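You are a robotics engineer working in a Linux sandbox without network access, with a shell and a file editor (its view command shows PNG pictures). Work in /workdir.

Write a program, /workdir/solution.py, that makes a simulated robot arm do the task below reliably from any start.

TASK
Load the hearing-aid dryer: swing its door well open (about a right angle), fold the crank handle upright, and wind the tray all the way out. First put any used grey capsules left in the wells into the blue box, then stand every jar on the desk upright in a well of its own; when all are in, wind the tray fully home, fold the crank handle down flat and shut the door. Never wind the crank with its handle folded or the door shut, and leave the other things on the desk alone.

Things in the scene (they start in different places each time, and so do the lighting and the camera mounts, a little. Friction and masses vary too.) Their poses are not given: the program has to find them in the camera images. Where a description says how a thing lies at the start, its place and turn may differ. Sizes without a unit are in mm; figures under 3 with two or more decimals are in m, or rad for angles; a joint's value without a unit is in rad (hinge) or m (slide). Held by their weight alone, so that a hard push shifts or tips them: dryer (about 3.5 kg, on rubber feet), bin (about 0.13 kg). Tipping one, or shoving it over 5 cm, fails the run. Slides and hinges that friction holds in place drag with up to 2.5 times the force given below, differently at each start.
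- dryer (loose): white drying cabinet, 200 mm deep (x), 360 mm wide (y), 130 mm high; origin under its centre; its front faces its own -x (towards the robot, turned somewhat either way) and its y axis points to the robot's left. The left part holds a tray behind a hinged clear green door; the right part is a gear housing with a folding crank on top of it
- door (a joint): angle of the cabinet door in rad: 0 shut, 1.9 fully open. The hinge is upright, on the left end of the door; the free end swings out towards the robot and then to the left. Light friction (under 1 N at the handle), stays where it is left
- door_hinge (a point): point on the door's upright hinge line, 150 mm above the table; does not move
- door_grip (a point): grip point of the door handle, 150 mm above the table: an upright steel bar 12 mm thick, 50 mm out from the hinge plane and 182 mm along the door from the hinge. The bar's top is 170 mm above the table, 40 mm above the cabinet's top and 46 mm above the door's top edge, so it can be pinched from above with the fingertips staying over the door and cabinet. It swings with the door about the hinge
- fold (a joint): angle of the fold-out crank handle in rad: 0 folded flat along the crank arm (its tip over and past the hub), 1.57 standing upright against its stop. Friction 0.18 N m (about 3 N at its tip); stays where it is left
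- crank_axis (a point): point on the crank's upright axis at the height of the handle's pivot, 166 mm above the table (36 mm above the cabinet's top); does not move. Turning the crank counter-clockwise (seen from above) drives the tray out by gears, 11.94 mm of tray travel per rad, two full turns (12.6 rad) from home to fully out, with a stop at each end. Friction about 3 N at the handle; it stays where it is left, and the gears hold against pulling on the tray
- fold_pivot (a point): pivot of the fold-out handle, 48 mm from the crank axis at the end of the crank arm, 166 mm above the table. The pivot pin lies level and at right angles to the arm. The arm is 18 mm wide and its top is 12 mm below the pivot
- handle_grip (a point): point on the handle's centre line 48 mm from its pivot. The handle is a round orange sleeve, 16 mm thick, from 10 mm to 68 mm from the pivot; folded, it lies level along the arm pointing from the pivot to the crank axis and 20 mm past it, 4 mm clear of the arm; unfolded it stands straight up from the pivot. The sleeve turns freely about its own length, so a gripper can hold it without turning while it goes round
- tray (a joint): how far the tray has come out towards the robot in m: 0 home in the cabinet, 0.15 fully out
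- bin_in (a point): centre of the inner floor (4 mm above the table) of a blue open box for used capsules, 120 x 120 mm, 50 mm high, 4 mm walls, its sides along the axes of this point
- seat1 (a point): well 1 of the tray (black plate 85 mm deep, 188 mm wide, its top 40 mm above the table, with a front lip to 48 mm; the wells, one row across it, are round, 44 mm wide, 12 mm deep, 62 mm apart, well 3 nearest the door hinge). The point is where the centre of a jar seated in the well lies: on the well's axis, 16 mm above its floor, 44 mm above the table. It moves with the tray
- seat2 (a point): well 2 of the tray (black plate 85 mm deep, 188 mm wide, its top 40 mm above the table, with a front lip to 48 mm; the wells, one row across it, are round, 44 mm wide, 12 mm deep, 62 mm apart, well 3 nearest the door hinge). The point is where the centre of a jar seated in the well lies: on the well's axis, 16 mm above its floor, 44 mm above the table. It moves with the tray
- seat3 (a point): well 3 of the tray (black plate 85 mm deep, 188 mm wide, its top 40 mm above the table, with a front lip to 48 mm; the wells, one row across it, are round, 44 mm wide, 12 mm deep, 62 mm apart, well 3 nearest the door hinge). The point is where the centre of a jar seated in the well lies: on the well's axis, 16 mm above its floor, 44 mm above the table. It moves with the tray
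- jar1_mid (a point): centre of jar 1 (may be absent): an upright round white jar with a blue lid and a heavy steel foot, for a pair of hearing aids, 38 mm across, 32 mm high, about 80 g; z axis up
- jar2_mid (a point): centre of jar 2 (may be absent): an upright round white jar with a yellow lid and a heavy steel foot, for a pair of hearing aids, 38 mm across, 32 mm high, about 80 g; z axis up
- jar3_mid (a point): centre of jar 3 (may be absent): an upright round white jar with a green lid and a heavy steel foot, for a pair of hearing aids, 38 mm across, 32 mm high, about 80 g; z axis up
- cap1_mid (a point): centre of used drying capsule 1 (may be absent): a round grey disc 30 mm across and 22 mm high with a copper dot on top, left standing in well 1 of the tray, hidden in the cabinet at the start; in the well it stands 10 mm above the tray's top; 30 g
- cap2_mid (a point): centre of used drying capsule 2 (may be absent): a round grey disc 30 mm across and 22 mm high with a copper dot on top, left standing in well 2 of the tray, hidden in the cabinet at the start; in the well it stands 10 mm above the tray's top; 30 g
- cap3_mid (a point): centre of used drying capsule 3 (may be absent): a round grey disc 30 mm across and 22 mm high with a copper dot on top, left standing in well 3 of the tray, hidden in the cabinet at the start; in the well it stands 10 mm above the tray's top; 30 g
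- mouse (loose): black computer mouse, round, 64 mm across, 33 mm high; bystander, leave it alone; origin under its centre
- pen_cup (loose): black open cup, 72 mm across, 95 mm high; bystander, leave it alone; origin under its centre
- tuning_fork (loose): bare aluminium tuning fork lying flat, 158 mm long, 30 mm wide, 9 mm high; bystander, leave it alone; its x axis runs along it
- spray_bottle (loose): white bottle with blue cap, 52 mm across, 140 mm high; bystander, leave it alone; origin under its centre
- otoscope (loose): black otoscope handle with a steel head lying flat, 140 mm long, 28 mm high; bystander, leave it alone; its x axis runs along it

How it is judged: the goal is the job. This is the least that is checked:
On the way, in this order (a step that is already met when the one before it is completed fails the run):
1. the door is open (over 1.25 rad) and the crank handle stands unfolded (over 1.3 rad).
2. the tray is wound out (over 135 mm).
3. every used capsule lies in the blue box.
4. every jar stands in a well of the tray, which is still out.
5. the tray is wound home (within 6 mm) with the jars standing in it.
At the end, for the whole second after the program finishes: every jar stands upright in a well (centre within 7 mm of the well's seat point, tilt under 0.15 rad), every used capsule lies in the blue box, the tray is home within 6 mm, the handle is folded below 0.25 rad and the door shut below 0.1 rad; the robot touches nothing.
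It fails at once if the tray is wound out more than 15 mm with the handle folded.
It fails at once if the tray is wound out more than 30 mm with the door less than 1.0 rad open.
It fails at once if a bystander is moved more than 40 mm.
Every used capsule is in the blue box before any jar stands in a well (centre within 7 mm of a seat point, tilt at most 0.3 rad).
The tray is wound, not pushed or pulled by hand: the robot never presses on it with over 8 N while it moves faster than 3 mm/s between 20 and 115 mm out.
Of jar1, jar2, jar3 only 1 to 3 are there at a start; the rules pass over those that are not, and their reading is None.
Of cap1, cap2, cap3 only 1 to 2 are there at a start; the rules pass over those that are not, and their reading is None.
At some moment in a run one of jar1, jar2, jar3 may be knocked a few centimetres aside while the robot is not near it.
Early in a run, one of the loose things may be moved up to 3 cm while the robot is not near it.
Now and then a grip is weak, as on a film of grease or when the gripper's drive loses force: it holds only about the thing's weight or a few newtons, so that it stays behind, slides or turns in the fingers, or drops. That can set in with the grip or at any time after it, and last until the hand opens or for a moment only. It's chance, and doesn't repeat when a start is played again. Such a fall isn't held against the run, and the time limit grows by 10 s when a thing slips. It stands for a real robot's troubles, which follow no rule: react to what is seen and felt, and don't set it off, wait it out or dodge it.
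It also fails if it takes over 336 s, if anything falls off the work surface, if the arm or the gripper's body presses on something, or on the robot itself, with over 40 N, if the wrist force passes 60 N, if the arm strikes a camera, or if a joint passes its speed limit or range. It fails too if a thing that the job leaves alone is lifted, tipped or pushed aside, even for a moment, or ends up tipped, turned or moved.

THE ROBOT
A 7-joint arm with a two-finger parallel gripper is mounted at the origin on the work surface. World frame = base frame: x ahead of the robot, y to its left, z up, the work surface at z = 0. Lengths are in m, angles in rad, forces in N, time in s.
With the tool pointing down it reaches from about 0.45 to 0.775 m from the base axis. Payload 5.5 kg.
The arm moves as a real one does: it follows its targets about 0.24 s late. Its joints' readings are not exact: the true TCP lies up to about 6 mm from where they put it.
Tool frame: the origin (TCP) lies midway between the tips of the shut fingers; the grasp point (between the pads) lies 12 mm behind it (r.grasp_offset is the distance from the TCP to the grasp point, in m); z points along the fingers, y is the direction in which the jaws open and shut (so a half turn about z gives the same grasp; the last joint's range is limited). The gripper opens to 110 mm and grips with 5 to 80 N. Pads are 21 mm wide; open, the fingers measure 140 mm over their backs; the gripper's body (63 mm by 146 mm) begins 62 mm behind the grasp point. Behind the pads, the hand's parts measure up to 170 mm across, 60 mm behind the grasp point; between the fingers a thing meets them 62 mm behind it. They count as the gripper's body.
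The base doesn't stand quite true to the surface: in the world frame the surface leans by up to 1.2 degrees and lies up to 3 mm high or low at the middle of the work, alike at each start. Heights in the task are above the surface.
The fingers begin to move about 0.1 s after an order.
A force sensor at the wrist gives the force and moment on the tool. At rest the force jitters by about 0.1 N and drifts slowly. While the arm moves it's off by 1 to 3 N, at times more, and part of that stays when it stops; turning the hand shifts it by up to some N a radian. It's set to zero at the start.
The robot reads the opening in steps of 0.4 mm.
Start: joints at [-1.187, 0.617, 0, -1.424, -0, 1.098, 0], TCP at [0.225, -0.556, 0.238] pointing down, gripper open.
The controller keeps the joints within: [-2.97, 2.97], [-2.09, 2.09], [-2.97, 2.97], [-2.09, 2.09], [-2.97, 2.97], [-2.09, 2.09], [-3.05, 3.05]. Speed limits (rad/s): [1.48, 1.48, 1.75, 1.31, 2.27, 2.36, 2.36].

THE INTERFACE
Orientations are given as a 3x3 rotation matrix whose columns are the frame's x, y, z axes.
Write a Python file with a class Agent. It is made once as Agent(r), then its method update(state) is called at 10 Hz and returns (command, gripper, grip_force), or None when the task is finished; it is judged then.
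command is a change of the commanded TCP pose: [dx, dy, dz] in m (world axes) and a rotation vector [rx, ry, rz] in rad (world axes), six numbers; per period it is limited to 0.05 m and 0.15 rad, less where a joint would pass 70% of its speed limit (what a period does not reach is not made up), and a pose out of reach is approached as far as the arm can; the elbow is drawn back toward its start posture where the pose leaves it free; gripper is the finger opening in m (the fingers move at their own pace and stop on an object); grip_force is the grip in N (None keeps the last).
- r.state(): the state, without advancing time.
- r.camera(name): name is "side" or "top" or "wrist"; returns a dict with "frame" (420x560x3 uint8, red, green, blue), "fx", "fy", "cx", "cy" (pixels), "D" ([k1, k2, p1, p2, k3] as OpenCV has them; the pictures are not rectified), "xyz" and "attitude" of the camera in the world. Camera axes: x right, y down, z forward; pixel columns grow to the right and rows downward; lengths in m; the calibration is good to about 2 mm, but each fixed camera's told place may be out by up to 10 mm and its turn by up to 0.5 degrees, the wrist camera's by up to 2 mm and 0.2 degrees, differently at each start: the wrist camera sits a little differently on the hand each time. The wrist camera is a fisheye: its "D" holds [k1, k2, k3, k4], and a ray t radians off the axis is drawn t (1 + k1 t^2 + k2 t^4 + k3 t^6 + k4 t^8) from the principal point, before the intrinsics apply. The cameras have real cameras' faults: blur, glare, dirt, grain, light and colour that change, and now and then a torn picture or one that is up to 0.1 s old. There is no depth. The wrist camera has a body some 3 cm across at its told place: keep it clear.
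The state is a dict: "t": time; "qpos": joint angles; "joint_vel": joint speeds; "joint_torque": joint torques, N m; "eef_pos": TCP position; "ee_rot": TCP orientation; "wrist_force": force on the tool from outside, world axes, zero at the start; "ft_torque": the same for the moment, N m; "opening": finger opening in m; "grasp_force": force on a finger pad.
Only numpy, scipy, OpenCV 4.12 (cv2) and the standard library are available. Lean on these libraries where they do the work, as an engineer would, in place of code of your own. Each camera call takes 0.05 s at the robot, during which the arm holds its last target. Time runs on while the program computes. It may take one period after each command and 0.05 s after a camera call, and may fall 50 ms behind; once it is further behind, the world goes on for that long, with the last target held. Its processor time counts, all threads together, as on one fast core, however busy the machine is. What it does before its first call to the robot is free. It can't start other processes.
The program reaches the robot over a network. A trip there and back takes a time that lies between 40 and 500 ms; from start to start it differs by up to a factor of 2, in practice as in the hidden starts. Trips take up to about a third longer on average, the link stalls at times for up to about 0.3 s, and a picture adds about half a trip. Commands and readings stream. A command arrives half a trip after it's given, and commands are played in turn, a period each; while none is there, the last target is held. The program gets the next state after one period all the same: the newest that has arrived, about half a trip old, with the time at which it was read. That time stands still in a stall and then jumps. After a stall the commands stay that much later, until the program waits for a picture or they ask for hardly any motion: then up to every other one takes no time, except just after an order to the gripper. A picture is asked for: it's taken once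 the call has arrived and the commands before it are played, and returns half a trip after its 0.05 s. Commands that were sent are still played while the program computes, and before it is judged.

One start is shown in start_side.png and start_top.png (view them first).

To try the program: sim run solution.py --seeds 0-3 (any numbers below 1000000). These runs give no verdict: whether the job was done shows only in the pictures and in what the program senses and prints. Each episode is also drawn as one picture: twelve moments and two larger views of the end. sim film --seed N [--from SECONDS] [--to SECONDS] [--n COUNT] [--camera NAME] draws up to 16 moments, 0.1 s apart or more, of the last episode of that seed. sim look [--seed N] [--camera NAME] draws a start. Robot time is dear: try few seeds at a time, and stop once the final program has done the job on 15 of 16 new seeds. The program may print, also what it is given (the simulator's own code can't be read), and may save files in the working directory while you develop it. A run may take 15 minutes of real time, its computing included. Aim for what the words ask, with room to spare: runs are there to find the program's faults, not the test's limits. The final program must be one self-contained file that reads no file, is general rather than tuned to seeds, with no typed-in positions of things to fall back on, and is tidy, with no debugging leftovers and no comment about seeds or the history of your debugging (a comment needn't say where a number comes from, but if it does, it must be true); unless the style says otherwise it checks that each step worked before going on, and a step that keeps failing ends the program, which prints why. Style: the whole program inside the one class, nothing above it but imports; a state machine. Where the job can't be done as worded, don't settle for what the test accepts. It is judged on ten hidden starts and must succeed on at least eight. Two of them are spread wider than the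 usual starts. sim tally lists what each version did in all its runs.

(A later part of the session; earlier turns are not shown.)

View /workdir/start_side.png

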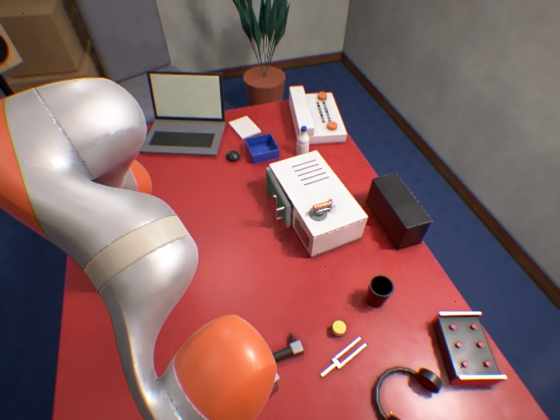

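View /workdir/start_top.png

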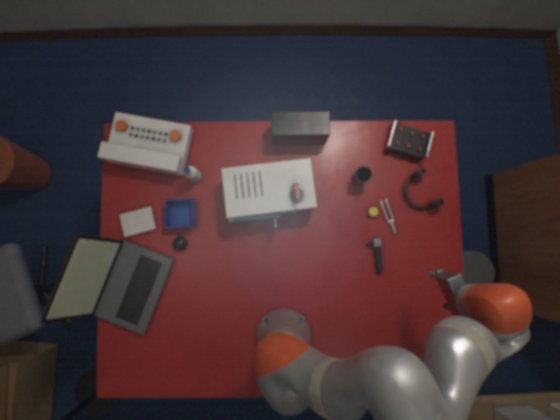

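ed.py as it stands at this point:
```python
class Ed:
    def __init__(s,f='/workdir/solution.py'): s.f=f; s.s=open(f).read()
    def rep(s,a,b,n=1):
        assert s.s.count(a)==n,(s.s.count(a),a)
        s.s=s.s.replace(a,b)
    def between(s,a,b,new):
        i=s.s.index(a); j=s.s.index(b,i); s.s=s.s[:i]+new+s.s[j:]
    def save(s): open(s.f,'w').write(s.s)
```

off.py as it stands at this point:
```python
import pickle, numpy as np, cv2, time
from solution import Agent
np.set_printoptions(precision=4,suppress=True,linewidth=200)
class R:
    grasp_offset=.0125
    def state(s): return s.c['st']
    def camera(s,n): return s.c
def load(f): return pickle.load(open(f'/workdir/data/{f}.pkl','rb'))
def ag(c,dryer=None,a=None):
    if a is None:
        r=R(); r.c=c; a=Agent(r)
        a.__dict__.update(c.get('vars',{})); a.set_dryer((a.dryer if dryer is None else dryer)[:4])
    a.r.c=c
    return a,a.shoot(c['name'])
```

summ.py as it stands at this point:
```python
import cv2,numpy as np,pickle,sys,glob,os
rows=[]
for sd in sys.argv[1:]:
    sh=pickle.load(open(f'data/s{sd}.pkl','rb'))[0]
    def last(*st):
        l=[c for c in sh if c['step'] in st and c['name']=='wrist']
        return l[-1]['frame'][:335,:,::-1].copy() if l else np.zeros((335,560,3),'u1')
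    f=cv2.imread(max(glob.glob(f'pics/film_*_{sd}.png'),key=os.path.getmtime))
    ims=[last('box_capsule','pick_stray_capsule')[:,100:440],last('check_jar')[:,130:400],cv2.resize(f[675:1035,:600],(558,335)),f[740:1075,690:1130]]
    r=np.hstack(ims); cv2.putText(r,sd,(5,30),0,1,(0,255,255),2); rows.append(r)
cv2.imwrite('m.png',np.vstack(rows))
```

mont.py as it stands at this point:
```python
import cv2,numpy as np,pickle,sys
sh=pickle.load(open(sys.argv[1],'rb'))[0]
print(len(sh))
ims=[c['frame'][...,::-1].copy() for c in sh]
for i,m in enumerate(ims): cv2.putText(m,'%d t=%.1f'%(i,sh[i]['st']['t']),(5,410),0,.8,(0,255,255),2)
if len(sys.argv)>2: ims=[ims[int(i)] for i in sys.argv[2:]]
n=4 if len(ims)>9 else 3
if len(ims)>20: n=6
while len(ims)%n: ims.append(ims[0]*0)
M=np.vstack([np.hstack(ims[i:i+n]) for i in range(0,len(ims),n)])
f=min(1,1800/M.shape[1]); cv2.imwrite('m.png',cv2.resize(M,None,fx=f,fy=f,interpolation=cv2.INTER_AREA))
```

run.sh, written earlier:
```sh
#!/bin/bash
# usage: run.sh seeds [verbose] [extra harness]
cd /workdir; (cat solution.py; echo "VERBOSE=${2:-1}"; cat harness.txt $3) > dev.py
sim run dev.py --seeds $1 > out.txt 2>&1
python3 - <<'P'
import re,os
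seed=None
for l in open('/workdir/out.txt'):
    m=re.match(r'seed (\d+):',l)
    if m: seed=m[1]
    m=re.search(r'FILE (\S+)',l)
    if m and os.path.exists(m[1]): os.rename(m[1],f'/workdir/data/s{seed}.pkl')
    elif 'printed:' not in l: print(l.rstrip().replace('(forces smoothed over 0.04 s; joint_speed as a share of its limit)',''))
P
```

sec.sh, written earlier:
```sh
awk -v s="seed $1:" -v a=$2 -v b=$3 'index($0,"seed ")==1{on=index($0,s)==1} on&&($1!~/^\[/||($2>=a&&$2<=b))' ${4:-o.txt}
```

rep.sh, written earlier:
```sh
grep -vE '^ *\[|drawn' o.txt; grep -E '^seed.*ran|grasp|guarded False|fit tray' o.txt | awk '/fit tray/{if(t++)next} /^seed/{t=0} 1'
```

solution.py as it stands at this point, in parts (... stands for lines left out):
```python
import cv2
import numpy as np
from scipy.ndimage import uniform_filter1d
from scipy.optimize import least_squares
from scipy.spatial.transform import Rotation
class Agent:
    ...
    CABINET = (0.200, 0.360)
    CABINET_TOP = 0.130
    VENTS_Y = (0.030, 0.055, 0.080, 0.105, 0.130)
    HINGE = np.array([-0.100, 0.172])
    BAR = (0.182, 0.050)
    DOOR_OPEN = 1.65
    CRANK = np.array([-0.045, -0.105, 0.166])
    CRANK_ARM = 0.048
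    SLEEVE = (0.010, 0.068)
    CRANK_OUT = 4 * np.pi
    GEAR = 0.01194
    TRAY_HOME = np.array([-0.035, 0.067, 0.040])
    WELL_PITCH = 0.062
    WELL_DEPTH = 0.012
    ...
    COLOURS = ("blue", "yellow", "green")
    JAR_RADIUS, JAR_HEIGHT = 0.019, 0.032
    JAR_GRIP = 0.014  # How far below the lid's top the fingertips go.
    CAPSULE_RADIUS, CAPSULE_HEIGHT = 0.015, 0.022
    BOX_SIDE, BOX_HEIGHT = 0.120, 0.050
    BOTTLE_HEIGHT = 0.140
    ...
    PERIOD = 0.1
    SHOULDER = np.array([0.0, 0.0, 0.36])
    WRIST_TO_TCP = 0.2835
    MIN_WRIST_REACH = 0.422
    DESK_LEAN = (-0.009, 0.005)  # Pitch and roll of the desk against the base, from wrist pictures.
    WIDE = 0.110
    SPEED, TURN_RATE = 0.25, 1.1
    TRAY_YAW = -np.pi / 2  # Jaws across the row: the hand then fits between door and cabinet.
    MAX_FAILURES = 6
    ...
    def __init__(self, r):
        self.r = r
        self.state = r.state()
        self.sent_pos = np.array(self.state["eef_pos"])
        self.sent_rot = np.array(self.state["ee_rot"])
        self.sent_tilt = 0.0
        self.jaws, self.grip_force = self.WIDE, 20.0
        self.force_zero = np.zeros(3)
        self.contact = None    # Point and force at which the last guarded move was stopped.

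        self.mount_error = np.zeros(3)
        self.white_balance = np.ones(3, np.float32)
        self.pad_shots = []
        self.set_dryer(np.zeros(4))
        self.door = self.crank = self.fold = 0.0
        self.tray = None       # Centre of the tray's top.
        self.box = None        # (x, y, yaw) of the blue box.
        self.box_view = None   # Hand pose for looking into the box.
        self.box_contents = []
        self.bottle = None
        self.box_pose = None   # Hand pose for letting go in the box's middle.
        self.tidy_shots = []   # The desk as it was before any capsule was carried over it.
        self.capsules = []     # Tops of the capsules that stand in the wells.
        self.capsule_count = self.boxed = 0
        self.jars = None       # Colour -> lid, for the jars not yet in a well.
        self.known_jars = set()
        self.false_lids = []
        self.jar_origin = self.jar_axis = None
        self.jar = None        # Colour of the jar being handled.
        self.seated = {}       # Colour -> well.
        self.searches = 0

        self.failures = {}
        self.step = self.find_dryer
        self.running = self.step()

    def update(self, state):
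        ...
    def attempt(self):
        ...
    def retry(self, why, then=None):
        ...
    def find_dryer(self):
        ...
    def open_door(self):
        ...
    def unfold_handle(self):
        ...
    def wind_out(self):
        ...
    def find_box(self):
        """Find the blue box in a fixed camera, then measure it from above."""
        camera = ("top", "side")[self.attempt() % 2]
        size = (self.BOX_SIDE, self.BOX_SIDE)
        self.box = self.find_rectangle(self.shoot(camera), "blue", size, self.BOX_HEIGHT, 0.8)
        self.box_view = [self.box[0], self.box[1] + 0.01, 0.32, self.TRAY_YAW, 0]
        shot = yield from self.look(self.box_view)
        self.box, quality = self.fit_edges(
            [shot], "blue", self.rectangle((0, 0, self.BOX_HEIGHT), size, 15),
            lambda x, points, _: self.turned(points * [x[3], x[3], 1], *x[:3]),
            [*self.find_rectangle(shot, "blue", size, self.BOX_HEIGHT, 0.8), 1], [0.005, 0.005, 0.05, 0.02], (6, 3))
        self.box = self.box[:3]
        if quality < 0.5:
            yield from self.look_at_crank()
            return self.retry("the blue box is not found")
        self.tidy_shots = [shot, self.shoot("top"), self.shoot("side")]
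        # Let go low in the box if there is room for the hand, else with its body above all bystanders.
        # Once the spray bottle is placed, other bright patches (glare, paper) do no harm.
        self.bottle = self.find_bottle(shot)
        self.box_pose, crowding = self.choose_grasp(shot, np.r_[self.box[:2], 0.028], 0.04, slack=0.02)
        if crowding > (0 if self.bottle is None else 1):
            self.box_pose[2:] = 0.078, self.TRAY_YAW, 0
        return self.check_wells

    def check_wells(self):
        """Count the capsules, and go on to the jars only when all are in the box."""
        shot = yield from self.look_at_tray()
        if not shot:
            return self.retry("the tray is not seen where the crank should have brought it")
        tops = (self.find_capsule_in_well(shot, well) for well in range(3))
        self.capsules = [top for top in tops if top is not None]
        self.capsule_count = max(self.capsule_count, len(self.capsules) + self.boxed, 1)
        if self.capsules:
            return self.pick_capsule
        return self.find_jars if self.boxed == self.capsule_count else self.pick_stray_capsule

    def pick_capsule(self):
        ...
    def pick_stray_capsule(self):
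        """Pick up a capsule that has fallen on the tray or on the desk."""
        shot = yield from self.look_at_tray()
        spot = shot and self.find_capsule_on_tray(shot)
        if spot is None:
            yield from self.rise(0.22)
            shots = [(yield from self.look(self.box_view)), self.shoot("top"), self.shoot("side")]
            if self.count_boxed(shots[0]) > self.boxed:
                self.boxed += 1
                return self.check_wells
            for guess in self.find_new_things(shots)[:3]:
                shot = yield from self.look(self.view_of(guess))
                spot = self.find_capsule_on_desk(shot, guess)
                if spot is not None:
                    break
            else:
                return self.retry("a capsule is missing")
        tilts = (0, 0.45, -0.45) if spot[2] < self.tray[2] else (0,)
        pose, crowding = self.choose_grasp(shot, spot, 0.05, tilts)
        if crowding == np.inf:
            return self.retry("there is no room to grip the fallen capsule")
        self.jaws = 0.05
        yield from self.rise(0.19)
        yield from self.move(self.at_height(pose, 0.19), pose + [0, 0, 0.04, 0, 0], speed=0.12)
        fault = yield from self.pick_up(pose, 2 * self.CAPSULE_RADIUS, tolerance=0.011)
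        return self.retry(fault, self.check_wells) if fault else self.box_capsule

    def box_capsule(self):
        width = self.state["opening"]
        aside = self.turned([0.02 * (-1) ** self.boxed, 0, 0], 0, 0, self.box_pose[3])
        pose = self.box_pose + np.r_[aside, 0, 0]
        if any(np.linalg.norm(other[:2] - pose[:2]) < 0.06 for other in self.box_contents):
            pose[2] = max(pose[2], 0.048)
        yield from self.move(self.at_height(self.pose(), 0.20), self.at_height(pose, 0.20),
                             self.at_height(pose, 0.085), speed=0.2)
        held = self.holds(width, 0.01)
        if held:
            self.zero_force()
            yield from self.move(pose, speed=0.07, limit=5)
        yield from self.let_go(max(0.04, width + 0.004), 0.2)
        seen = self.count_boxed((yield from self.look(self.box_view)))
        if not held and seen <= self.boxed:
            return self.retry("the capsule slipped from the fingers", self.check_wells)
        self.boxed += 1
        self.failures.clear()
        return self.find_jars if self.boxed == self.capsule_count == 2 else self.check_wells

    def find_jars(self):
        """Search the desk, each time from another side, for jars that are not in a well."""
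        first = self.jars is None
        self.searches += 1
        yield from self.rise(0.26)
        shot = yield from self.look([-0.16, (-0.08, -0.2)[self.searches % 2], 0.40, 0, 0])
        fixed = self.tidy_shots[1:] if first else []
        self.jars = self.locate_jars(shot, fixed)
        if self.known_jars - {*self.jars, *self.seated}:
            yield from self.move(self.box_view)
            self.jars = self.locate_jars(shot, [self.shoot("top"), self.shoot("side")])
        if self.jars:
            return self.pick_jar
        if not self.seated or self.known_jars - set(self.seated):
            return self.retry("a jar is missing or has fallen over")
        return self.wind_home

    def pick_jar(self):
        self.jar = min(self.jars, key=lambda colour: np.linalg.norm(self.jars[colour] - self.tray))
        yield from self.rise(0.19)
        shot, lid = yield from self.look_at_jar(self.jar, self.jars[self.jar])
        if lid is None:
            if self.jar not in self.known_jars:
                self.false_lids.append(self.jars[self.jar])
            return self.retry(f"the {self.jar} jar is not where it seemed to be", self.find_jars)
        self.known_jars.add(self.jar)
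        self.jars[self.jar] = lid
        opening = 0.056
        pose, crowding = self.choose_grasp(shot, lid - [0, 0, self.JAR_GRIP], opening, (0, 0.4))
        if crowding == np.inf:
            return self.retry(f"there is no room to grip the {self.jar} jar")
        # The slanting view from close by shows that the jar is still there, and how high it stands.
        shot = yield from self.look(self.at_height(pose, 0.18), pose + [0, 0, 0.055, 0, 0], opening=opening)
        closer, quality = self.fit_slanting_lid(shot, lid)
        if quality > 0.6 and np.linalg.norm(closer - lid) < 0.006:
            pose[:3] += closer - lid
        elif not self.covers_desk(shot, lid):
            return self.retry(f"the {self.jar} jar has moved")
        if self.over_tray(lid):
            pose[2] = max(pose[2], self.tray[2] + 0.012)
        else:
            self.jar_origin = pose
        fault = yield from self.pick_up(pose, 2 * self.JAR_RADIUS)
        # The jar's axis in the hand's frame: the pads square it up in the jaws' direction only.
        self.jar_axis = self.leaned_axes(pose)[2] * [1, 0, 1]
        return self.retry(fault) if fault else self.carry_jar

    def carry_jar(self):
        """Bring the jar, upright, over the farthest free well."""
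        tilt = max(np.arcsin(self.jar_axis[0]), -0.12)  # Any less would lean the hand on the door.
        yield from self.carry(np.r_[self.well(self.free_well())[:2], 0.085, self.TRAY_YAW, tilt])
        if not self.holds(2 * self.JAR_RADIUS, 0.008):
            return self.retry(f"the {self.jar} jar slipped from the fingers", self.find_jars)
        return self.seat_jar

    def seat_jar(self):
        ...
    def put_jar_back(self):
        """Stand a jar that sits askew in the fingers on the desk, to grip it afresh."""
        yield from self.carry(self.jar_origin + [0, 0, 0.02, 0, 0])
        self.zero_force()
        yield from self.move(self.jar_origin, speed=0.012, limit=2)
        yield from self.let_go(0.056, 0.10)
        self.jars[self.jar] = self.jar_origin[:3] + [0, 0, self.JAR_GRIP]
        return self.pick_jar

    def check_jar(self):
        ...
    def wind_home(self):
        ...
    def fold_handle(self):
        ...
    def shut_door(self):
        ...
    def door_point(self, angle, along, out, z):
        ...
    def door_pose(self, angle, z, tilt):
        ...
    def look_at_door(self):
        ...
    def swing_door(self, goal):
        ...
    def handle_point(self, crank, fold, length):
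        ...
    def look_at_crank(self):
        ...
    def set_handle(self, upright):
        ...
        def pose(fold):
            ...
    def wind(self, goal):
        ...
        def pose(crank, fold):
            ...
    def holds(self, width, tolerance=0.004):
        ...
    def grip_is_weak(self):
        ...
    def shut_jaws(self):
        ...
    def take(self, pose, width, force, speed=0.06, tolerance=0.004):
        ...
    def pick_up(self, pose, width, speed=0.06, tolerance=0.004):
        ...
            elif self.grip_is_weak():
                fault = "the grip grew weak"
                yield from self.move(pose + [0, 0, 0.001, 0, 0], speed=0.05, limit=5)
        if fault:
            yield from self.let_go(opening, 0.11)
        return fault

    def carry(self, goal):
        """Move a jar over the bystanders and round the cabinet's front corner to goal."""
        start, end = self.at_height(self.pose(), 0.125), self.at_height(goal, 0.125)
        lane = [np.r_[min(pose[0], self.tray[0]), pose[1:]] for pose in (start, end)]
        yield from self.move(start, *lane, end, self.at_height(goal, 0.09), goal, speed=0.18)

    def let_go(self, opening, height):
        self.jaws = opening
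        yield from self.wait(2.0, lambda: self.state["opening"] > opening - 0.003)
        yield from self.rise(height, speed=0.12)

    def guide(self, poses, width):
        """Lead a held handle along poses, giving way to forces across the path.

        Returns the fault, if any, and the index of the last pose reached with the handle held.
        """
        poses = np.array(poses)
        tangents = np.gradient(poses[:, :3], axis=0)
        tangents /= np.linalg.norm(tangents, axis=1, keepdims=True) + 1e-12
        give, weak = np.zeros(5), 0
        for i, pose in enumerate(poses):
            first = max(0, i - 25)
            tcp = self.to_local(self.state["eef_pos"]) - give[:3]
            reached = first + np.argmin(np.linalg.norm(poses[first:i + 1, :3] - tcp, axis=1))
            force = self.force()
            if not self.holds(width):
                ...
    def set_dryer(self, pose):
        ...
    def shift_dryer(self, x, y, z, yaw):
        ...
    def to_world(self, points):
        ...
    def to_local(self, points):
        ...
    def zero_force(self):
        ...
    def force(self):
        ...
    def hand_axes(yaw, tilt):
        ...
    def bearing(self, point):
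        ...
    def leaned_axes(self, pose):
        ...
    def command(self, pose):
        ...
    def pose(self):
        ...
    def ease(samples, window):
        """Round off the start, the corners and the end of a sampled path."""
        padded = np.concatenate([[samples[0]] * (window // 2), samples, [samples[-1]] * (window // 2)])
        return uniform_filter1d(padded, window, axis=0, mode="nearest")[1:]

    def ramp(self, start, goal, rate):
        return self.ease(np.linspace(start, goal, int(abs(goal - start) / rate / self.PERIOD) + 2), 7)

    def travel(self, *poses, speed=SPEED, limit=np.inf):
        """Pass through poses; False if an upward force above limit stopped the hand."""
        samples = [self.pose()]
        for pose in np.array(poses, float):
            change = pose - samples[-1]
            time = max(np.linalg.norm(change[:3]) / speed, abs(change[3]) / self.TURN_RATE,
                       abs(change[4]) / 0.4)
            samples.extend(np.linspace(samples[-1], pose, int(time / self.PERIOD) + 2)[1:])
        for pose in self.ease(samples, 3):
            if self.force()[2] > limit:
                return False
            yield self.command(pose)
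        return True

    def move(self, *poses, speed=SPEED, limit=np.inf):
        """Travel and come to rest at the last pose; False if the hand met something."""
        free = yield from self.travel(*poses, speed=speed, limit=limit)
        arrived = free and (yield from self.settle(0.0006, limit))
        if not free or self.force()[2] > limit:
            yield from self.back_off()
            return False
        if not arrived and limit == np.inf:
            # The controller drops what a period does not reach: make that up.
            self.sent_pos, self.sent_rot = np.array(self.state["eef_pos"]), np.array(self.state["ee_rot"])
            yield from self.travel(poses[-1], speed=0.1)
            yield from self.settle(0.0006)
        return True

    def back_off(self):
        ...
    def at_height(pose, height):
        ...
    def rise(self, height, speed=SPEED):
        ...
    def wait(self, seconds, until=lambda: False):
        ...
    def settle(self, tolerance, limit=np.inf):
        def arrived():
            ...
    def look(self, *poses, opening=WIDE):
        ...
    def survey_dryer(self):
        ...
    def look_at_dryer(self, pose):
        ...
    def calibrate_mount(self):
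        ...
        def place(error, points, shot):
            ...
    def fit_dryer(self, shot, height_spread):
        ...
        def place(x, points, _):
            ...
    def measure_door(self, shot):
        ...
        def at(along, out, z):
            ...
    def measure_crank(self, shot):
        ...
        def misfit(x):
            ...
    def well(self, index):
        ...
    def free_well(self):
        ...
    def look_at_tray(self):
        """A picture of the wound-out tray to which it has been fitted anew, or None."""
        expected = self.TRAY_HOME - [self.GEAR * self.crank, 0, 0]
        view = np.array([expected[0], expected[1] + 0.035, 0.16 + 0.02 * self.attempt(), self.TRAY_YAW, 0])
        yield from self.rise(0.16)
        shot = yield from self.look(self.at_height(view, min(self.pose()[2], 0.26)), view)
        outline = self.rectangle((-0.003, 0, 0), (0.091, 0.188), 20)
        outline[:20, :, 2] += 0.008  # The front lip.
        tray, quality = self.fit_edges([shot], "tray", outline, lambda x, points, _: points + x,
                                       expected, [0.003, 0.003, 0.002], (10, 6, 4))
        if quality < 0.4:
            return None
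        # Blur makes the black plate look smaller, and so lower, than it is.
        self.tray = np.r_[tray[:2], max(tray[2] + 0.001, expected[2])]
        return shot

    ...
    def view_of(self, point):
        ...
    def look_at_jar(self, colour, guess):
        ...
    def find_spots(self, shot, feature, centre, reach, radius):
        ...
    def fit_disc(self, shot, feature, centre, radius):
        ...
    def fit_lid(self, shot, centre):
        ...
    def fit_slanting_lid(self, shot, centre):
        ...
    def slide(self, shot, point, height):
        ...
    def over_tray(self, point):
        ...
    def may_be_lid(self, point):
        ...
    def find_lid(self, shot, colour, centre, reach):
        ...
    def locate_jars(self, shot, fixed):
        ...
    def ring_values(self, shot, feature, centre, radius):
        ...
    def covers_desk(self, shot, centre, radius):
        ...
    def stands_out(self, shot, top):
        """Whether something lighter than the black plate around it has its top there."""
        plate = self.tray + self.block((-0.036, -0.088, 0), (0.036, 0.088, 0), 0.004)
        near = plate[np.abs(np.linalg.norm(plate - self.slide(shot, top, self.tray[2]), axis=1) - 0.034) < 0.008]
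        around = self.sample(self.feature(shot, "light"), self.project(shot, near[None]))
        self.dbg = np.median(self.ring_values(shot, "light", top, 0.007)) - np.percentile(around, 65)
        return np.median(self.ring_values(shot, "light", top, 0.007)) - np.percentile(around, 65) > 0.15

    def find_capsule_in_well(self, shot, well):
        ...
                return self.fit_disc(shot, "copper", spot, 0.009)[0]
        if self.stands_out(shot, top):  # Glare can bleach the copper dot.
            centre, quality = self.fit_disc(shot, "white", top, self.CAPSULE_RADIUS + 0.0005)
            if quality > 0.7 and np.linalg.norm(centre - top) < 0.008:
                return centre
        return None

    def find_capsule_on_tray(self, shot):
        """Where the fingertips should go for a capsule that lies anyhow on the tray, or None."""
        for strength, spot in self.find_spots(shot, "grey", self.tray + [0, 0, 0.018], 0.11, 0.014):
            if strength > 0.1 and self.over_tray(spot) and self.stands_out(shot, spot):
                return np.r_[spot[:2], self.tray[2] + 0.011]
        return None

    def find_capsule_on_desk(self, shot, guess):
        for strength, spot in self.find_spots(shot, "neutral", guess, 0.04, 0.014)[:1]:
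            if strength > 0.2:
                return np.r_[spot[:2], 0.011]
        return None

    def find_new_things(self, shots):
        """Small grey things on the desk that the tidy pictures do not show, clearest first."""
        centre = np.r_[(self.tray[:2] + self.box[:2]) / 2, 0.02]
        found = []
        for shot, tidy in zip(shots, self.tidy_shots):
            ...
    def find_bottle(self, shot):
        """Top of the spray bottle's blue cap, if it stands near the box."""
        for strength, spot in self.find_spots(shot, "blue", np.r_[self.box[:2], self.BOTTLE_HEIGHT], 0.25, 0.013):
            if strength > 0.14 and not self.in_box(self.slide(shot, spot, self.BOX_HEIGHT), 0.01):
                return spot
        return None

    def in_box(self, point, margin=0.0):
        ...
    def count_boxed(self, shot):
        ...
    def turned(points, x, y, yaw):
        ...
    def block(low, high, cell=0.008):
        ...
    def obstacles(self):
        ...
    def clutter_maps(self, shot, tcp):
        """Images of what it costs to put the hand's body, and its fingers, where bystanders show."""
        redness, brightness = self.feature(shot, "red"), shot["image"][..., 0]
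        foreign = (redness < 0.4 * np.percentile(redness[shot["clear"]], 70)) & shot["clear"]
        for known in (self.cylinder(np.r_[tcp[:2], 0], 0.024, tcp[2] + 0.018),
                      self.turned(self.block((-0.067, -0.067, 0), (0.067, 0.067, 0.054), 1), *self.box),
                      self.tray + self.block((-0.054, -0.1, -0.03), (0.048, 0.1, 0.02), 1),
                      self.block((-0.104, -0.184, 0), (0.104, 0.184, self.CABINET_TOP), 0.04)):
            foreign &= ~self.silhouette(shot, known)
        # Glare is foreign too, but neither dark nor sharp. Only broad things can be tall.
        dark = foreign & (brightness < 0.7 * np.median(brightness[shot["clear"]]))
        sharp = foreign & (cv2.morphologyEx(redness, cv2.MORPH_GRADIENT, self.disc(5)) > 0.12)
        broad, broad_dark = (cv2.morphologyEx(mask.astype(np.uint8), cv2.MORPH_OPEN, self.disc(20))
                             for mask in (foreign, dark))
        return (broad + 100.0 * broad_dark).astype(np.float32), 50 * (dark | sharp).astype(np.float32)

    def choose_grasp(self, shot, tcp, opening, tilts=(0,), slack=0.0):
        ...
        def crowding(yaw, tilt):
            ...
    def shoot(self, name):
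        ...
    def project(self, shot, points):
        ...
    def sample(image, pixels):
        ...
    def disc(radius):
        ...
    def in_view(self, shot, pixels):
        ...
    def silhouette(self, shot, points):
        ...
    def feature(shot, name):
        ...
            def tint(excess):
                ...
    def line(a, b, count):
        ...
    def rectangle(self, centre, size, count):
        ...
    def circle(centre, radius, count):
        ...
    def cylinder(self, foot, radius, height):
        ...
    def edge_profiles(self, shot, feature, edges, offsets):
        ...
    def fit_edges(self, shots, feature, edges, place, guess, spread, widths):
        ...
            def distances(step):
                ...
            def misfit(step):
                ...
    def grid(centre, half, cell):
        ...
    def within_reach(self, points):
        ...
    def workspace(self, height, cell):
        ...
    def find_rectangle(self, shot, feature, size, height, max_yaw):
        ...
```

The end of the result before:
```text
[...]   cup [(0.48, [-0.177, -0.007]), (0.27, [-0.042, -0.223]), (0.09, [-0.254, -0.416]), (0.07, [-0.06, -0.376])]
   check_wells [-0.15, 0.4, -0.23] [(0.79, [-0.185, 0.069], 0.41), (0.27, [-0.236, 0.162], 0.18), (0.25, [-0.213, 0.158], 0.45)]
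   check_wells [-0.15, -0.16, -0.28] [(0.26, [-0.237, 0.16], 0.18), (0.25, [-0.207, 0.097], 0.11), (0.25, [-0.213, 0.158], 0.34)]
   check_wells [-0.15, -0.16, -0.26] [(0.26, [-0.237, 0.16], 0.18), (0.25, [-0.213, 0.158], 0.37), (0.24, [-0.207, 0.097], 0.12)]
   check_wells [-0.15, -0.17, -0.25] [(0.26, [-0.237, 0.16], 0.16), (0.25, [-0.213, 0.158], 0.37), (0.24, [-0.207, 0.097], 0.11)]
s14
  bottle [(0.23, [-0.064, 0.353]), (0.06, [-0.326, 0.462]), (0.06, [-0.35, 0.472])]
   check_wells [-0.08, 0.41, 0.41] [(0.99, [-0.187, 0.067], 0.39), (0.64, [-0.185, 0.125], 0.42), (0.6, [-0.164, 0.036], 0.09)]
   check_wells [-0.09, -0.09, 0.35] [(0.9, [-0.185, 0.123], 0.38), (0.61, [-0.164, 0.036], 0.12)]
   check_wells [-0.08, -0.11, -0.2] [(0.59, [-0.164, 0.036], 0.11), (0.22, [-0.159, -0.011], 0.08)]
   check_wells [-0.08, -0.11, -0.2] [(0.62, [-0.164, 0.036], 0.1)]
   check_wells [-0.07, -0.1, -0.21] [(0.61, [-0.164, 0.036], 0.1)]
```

```bash
cd /workdir; python3 - <<'E'
from ed import Ed
e=Ed()
e.between("        self.dbg = np.median(self.ring","        return np.median(self.ring","")
e.rep("if strength > 0.14 and not self.in_box(","if strength > 0.12 and not self.in_box(")
e.between("    def find_capsule_on_tray(","    def find_capsule_on_desk",'''    def find_capsule_on_tray(self, shot):
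        """Where the fingertips should go for a capsule that lies anyhow on the tray, or None."""
        top = np.array([0, 0, 0.018])
        spots = [spot for well in range(3) if self.stands_out(shot, self.well(well) + top)
                 for spot in self.find_spots(shot, "grey", self.well(well) + top, 0.012, 0.014)]
        shot["new"] = self.feature(shot, "grey") - self.feature(self.tidy_tray, "grey")
        shot["new"] = np.maximum(shot["new"] - np.median(shot["new"]), 0)
        for strength, spot in spots + self.find_spots(shot, "new", self.tray + top, 0.12, 0.014):
            if strength > 0.12 and self.over_tray(spot):
                return np.r_[spot[:2], self.tray[2] + 0.011]
        return None

''')
e.rep('''        tops = (self.find_capsule_in_well''','''        self.tidy_tray = self.tidy_tray or shot
        tops = (self.find_capsule_in_well''')
e.rep("        self.capsules = [] ","        self.tidy_tray = None  # Likewise the tray.\n        self.tray_view_height = 0.16\n        self.capsules = [] ")
e.rep("0.16 + 0.02 * self.attempt(), self.TRAY_YAW","self.tray_view_height, self.TRAY_YAW")
e.rep('''        if quality < 0.4:
            return None
''','''        if quality < 0.4:
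            self.tray_view_height += 0.02
            return None
''')
e.rep('''        tilts = (0, 0.45, -0.45) if spot[2] < self.tray[2] else (0,)
        pose, crowding = self.choose_grasp(shot, spot, 0.05, tilts)''','''        pose, crowding = self.choose_grasp(shot, spot, 0.05, (0, 0.45, -0.45))''')
e.between("        self.jars = self.locate_jars(shot, fixed)","    def pick_jar",'''        self.survey = shot
        self.jars = self.locate_jars(shot, fixed)
        missing = self.known_jars - {*self.jars, *self.seated}
        if missing:
            return self.retry(f"the {missing.pop()} jar is hidden or has fallen over")
        if self.jars:
            return self.pick_jar
        return self.wind_home if self.seated else self.retry("no jar is to be seen")

''')
e.between("    def carry(self, goal):","    def let_go(",'''    def carry(self, goal):
        """Take the held jar round the cabinet's front corner to above goal; False if it is lost.

        It goes low, so that a fall does little harm, unless the survey shows the tall cup in the way.
        """
        ends = self.pose(), goal
        route = np.array([ends[0], *(np.r_[min(end[0], self.tray[0]), end[1:]] for end in ends), ends[1]])
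        track = np.vstack([np.linspace(a, b, 30) for a, b in zip(route, route[1:])])[:, None, :3] * [1, 1, 0]
        swept = self.project(self.survey, track + self.cylinder((0, 0, 0.06), 0.05, 0.03))
        tall_map, _ = self.clutter_maps(self.survey, self.tray)
        route[:, 2] = 0.125 if self.sample(tall_map, swept).max() > 1 else 0.082
        route[:, 2] += 0.05 * np.abs(route[:, 4]).max()

        def lost():
            return not self.holds(2 * self.JAR_RADIUS, 0.008)

        if (yield from self.travel(*route, speed=0.16, until=lost)):
            yield from self.move(route[-1])
        return not lost()

''')
e.rep('''        yield from self.carry(np.r_[self.well(self.free_well())[:2], 0.085, self.TRAY_YAW, tilt])
        if not self.holds(2 * self.JAR_RADIUS, 0.008):
''','''        if not (yield from self.carry(np.r_[self.well(self.free_well()), self.TRAY_YAW, tilt])):
''')
e.rep('''        yield from self.carry(self.jar_origin + [0, 0, 0.02, 0, 0])
''','''        if not (yield from self.carry(self.jar_origin)):
            return self.retry(f"the {self.jar} jar slipped from the fingers", self.find_jars)
        yield from self.move(self.jar_origin + [0, 0, 0.02, 0, 0], speed=0.06)
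''')
e.rep('''    def travel(self, *poses, speed=SPEED, limit=np.inf):
        """Pass through poses; False if an upward force above limit stopped the hand."""''','''    def travel(self, *poses, speed=SPEED, until=lambda: False):
        """Pass through poses; False if until() stopped the hand on the way."""''')
e.rep('''            if self.force()[2] > limit:
                return False
            yield self.command(pose)''','''            if until():
                return False
            yield self.command(pose)''')
e.rep('''False if the hand met something."""
        free = yield from self.travel(*poses, speed=speed, limit=limit)''','''False if an upward force above limit stopped the hand."""
        free = yield from self.travel(*poses, speed=speed, until=lambda: self.force()[2] > limit)''')
e.rep('''        broad, broad_dark = (cv2.morphologyEx(mask.astype(np.uint8), cv2.MORPH_OPEN, self.disc(20))''','''        narrow = self.disc(0.014 * shot["fx"] / (self.to_local(shot["xyz"])[2] - 0.09))
        broad, broad_dark = (cv2.morphologyEx(mask.astype(np.uint8), cv2.MORPH_OPEN, narrow)''')
e.rep('''        yield from self.move(self.at_height(self.pose(), 0.20), self.at_height(pose, 0.20),
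                             self.at_height(pose, 0.085), speed=0.2)
        held = self.holds(width, 0.01)
        if held:
''','''        # The way leads over the open door, and over its taller bar if the box stands far forward.
        start = self.pose()
        height = 0.165 if min(start[0], pose[0]) > self.tray[0] - 0.03 else 0.20
        route = self.at_height(start, height), self.at_height(pose, height), self.at_height(pose, 0.085)
        held = yield from self.travel(*route, speed=0.2, until=lambda: not self.holds(width, 0.01))
        if held:
            yield from self.move(route[-1])
''')
e.save()
e=Ed('drop.txt')
e.rep("key=(n,s.boxed,len(s.seated))","key=(n,s.boxed,len(s.seated),min(1,s.failures.get('carry_jar',0)))")
e.rep("s._rng.integers(8,28)","s._rng.integers(3,19)")
e.save()
E
python3 - <<'E'
from off import *
for f in ('s0','s3','s7','s8','s9','s13','s14'):
    sh,_=load(f); print(f); ref=None
    for c in [c for c in sh if c['step'] in('check_wells',)][:4]:
        a,s=ag(c); ref=ref or s; a.tidy_tray=ref; print('  ',a.find_capsule_on_tray(s),[(round(float(k),2),p[:2].round(3).tolist()) for k,p in a.find_spots(s,'new',a.tray+[0,0,.018],.12,.014)][:3])
print(a.choose_grasp(s,a.find_capsule_on_tray(s),.05,(0,.45,-.45)))
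E
./run.sh 14 1 drop.txt > o.txt; bash rep.sh; python3 summ.py 14
```

View /workdir/m.png

```text
s0
   [-0.1865  0.1237  0.051 ] []
   None []
s3
   [-0.1868  0.0653  0.051 ] []
   [-0.1859  0.065   0.051 ] [(0.01, [-0.079, 0.069])]
   [-0.1859  0.1235  0.051 ] [(0.01, [-0.077, 0.072])]
s7
   [-0.1851  0.0688  0.051 ] []
   None [(0.02, [-0.209, 0.061]), (0.02, [-0.26, 0.058]), (0.01, [-0.297, 0.056])]
s8
   [-0.1852  0.0068  0.051 ] []
   [-0.1856  0.0065  0.0517] [(0.01, [-0.154, 0.123])]
   [-0.1874  0.0063  0.0516] []
   None []
s9
   [-0.1834  0.0085  0.051 ] []
   [-0.1859  0.0652  0.0524] []
s13
   [-0.1852  0.0688  0.051 ] []
   None []
   None []
   None []
s14
   [-0.1869  0.067   0.051 ] []
   [-0.1854  0.124   0.0515] []
   None [(0.02, [-0.189, 0.101])]
   None [(0.02, [-0.189, 0.101])]
seed 14: ran (189.54 s, 3.51 s of it while the program computed)
  peaks : {'wrist_N': 13.26, 'joint_speed': 0.62}
    DROP 74.1 [-0.1848  0.0723  0.1409]
    77 s, box_capsule: the capsule slipped from the fingers; trying again.
    DROP 102.8 [-0.1842  0.1729  0.1615]
    106 s, box_capsule: the capsule slipped from the fingers; trying again.
    120 s, pick_stray_capsule: a capsule is missing; trying again.
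    131 s, pick_stray_capsule: a capsule is missing; trying again.
    145 s, pick_stray_capsule: a capsule is missing; trying again.
    159 s, pick_stray_capsule: a capsule is missing; trying again.
    173 s, pick_stray_capsule: a capsule is missing; trying again.
    Giving up, pick_stray_capsule keeps failing: a capsule is missing.
1 run
seed 14: ran (189.54 s, 3.51 s of it while the program computed)
       [11] 65.5 grasp (array([-0.1746,  0.4248,  0.028 , -1.1781,  0.    ]), np.float32(0.0))
       [12] 68.7 fit tray [-0.1853  0.0672  0.0395] 0.66
Traceback (most recent call last):
  File "<stdin>", line 6, in <module>
  File "/workdir/solution.py", line 1041, in choose_grasp
    tall_map, low_map = self.clutter_maps(shot, tcp)
                        ~~~~~~~~~~~~~~~~~^^^^^^^^^^^
  File "/workdir/solution.py", line 1022, in clutter_maps
    for known in (self.cylinder(np.r_[tcp[:2], 0], 0.024, tcp[2] + 0.018),
                                      ~~~^^^^
TypeError: 'NoneType' object is not subscriptable
```

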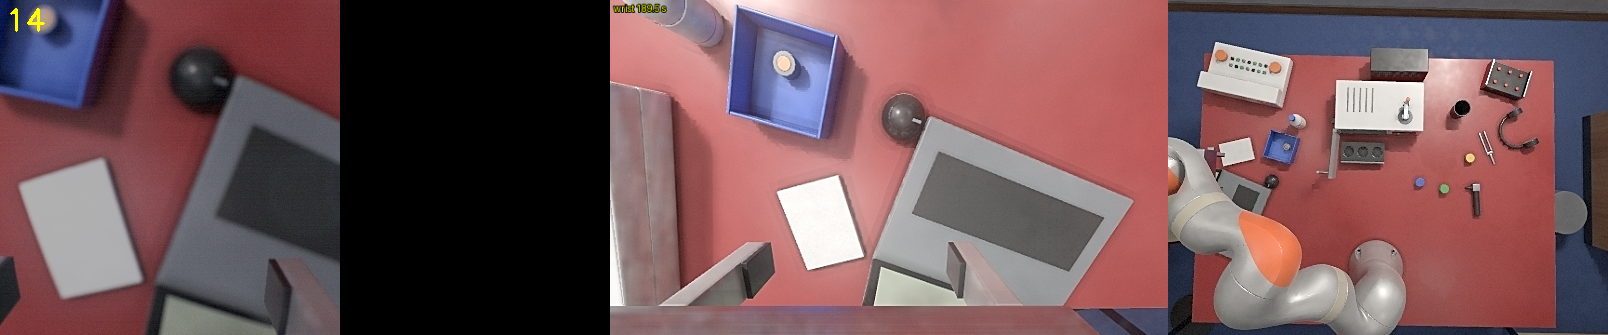

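```bash
cd /workdir; wc solution.py; grep -o 'def [a-z_]*(self' solution.py | sort | uniq -d; bash sec.sh 14 102 120;  sim film --seed 14 --from 102.9 --to 104.4 --n 12 --camera wrist;cp $(ls -t pics/part* | head -1) m2.png; python3 mont.py data/s14.pkl 12 18 19 20 21 22
```

View /workdir/m2.png

View /workdir/m.png

```text
 1248  7146 63483 solution.py
seed 14: ran (189.54 s, 3.51 s of it while the program computed)
  peaks : {'wrist_N': 13.26, 'joint_speed': 0.62}
    DROP 74.1 [-0.1848  0.0723  0.1409]
    77 s, box_capsule: the capsule slipped from the fingers; trying again.
    DROP 102.8 [-0.1842  0.1729  0.1615]
       [17] 105.7 spots not blue [(0.62, [-0.171, 0.404, 0.024]), (0.06, [-0.182, 0.462, 0.024]), (0.03, [-0.119, 0.455, 0.024])]
    106 s, box_capsule: the capsule slipped from the fingers; trying again.
       [17] 105.7 -> check_wells
       [18] 108.6 fit tray [-0.185   0.0672  0.0393] 0.6
       [18] 108.6 spots copper []
       [18] 108.6 spots copper []
       [18] 108.6 spots copper []
       [18] 108.6 -> pick_stray_capsule
       [19] 109.5 fit tray [-0.1854  0.0671  0.0396] 0.68
       [19] 109.5 spots new []
       [22] 112.8 spots not blue [(0.63, [-0.171, 0.404, 0.024]), (0.06, [-0.18, 0.46, 0.024])]
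       [22] 112.8 spots new [(0.15, [-0.17, 0.404, 0.02])]
       [22] 112.8 spots new [(0.3, [-0.534, 0.416, 0.02]), (0.21, [-0.178, 0.416, 0.02]), (0.17, [-0.388, 0.436, 0.02])]
       [22] 112.8 spots new [(0.23, [-0.178, 0.406, 0.02]), (0.08, [-0.184, 0.088, 0.02]), (0.08, [-0.182, 0.152, 0.02])]
       [23] 116.1 spots neutral []
       [24] 117.8 spots neutral []
       [25] 119.6 spots neutral []
    120 s, pick_stray_capsule: a capsule is missing; trying again.
    131 s, pick_stray_capsule: a capsule is missing; trying again.
    145 s, pick_stray_capsule: a capsule is missing; trying again.
    159 s, pick_stray_capsule: a capsule is missing; trying again.
    173 s, pick_stray_capsule: a capsule is missing; trying again.
    Giving up, pick_stray_capsule keeps failing: a capsule is missing.
picture: /workdir/pics/part_7_14.png
60
```

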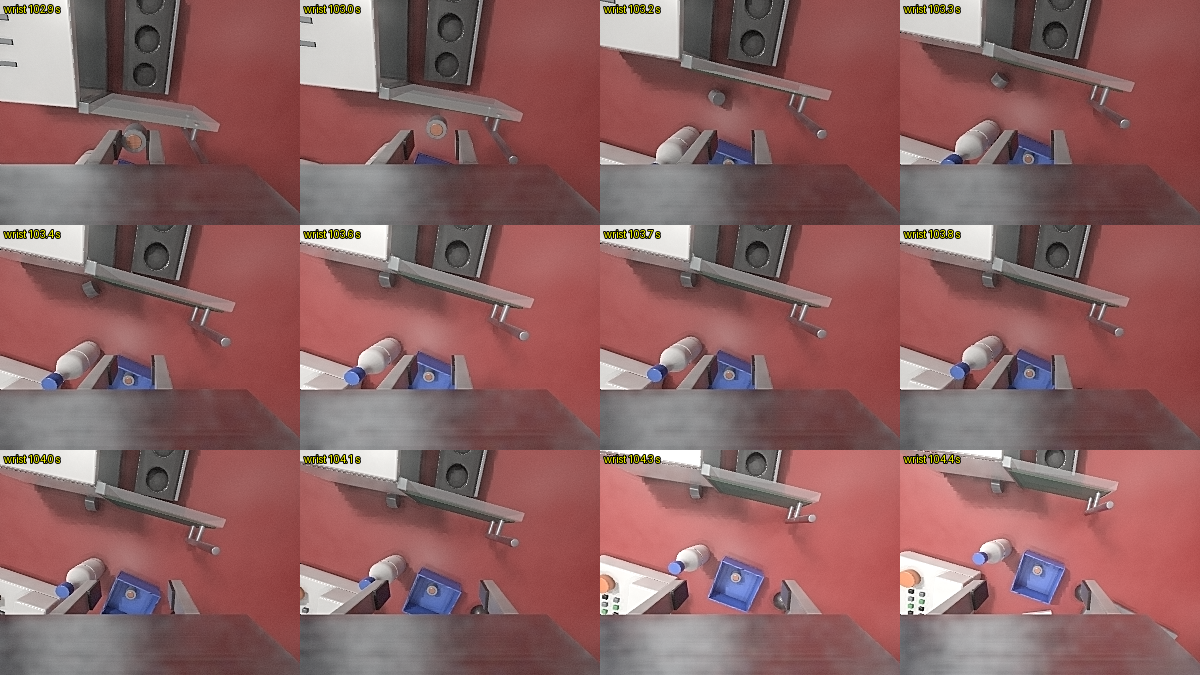

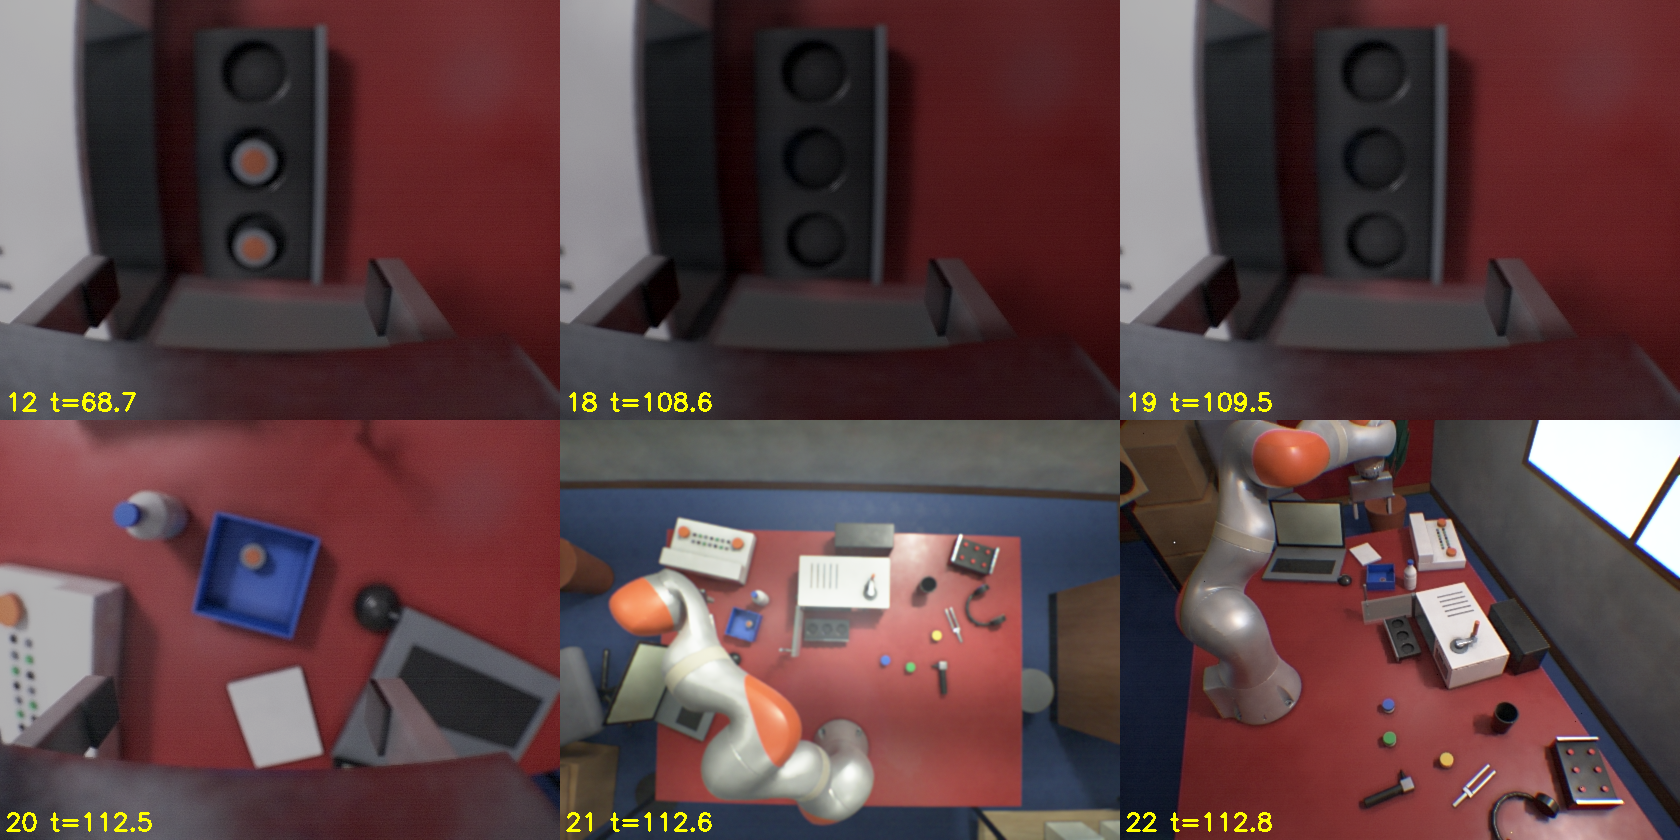

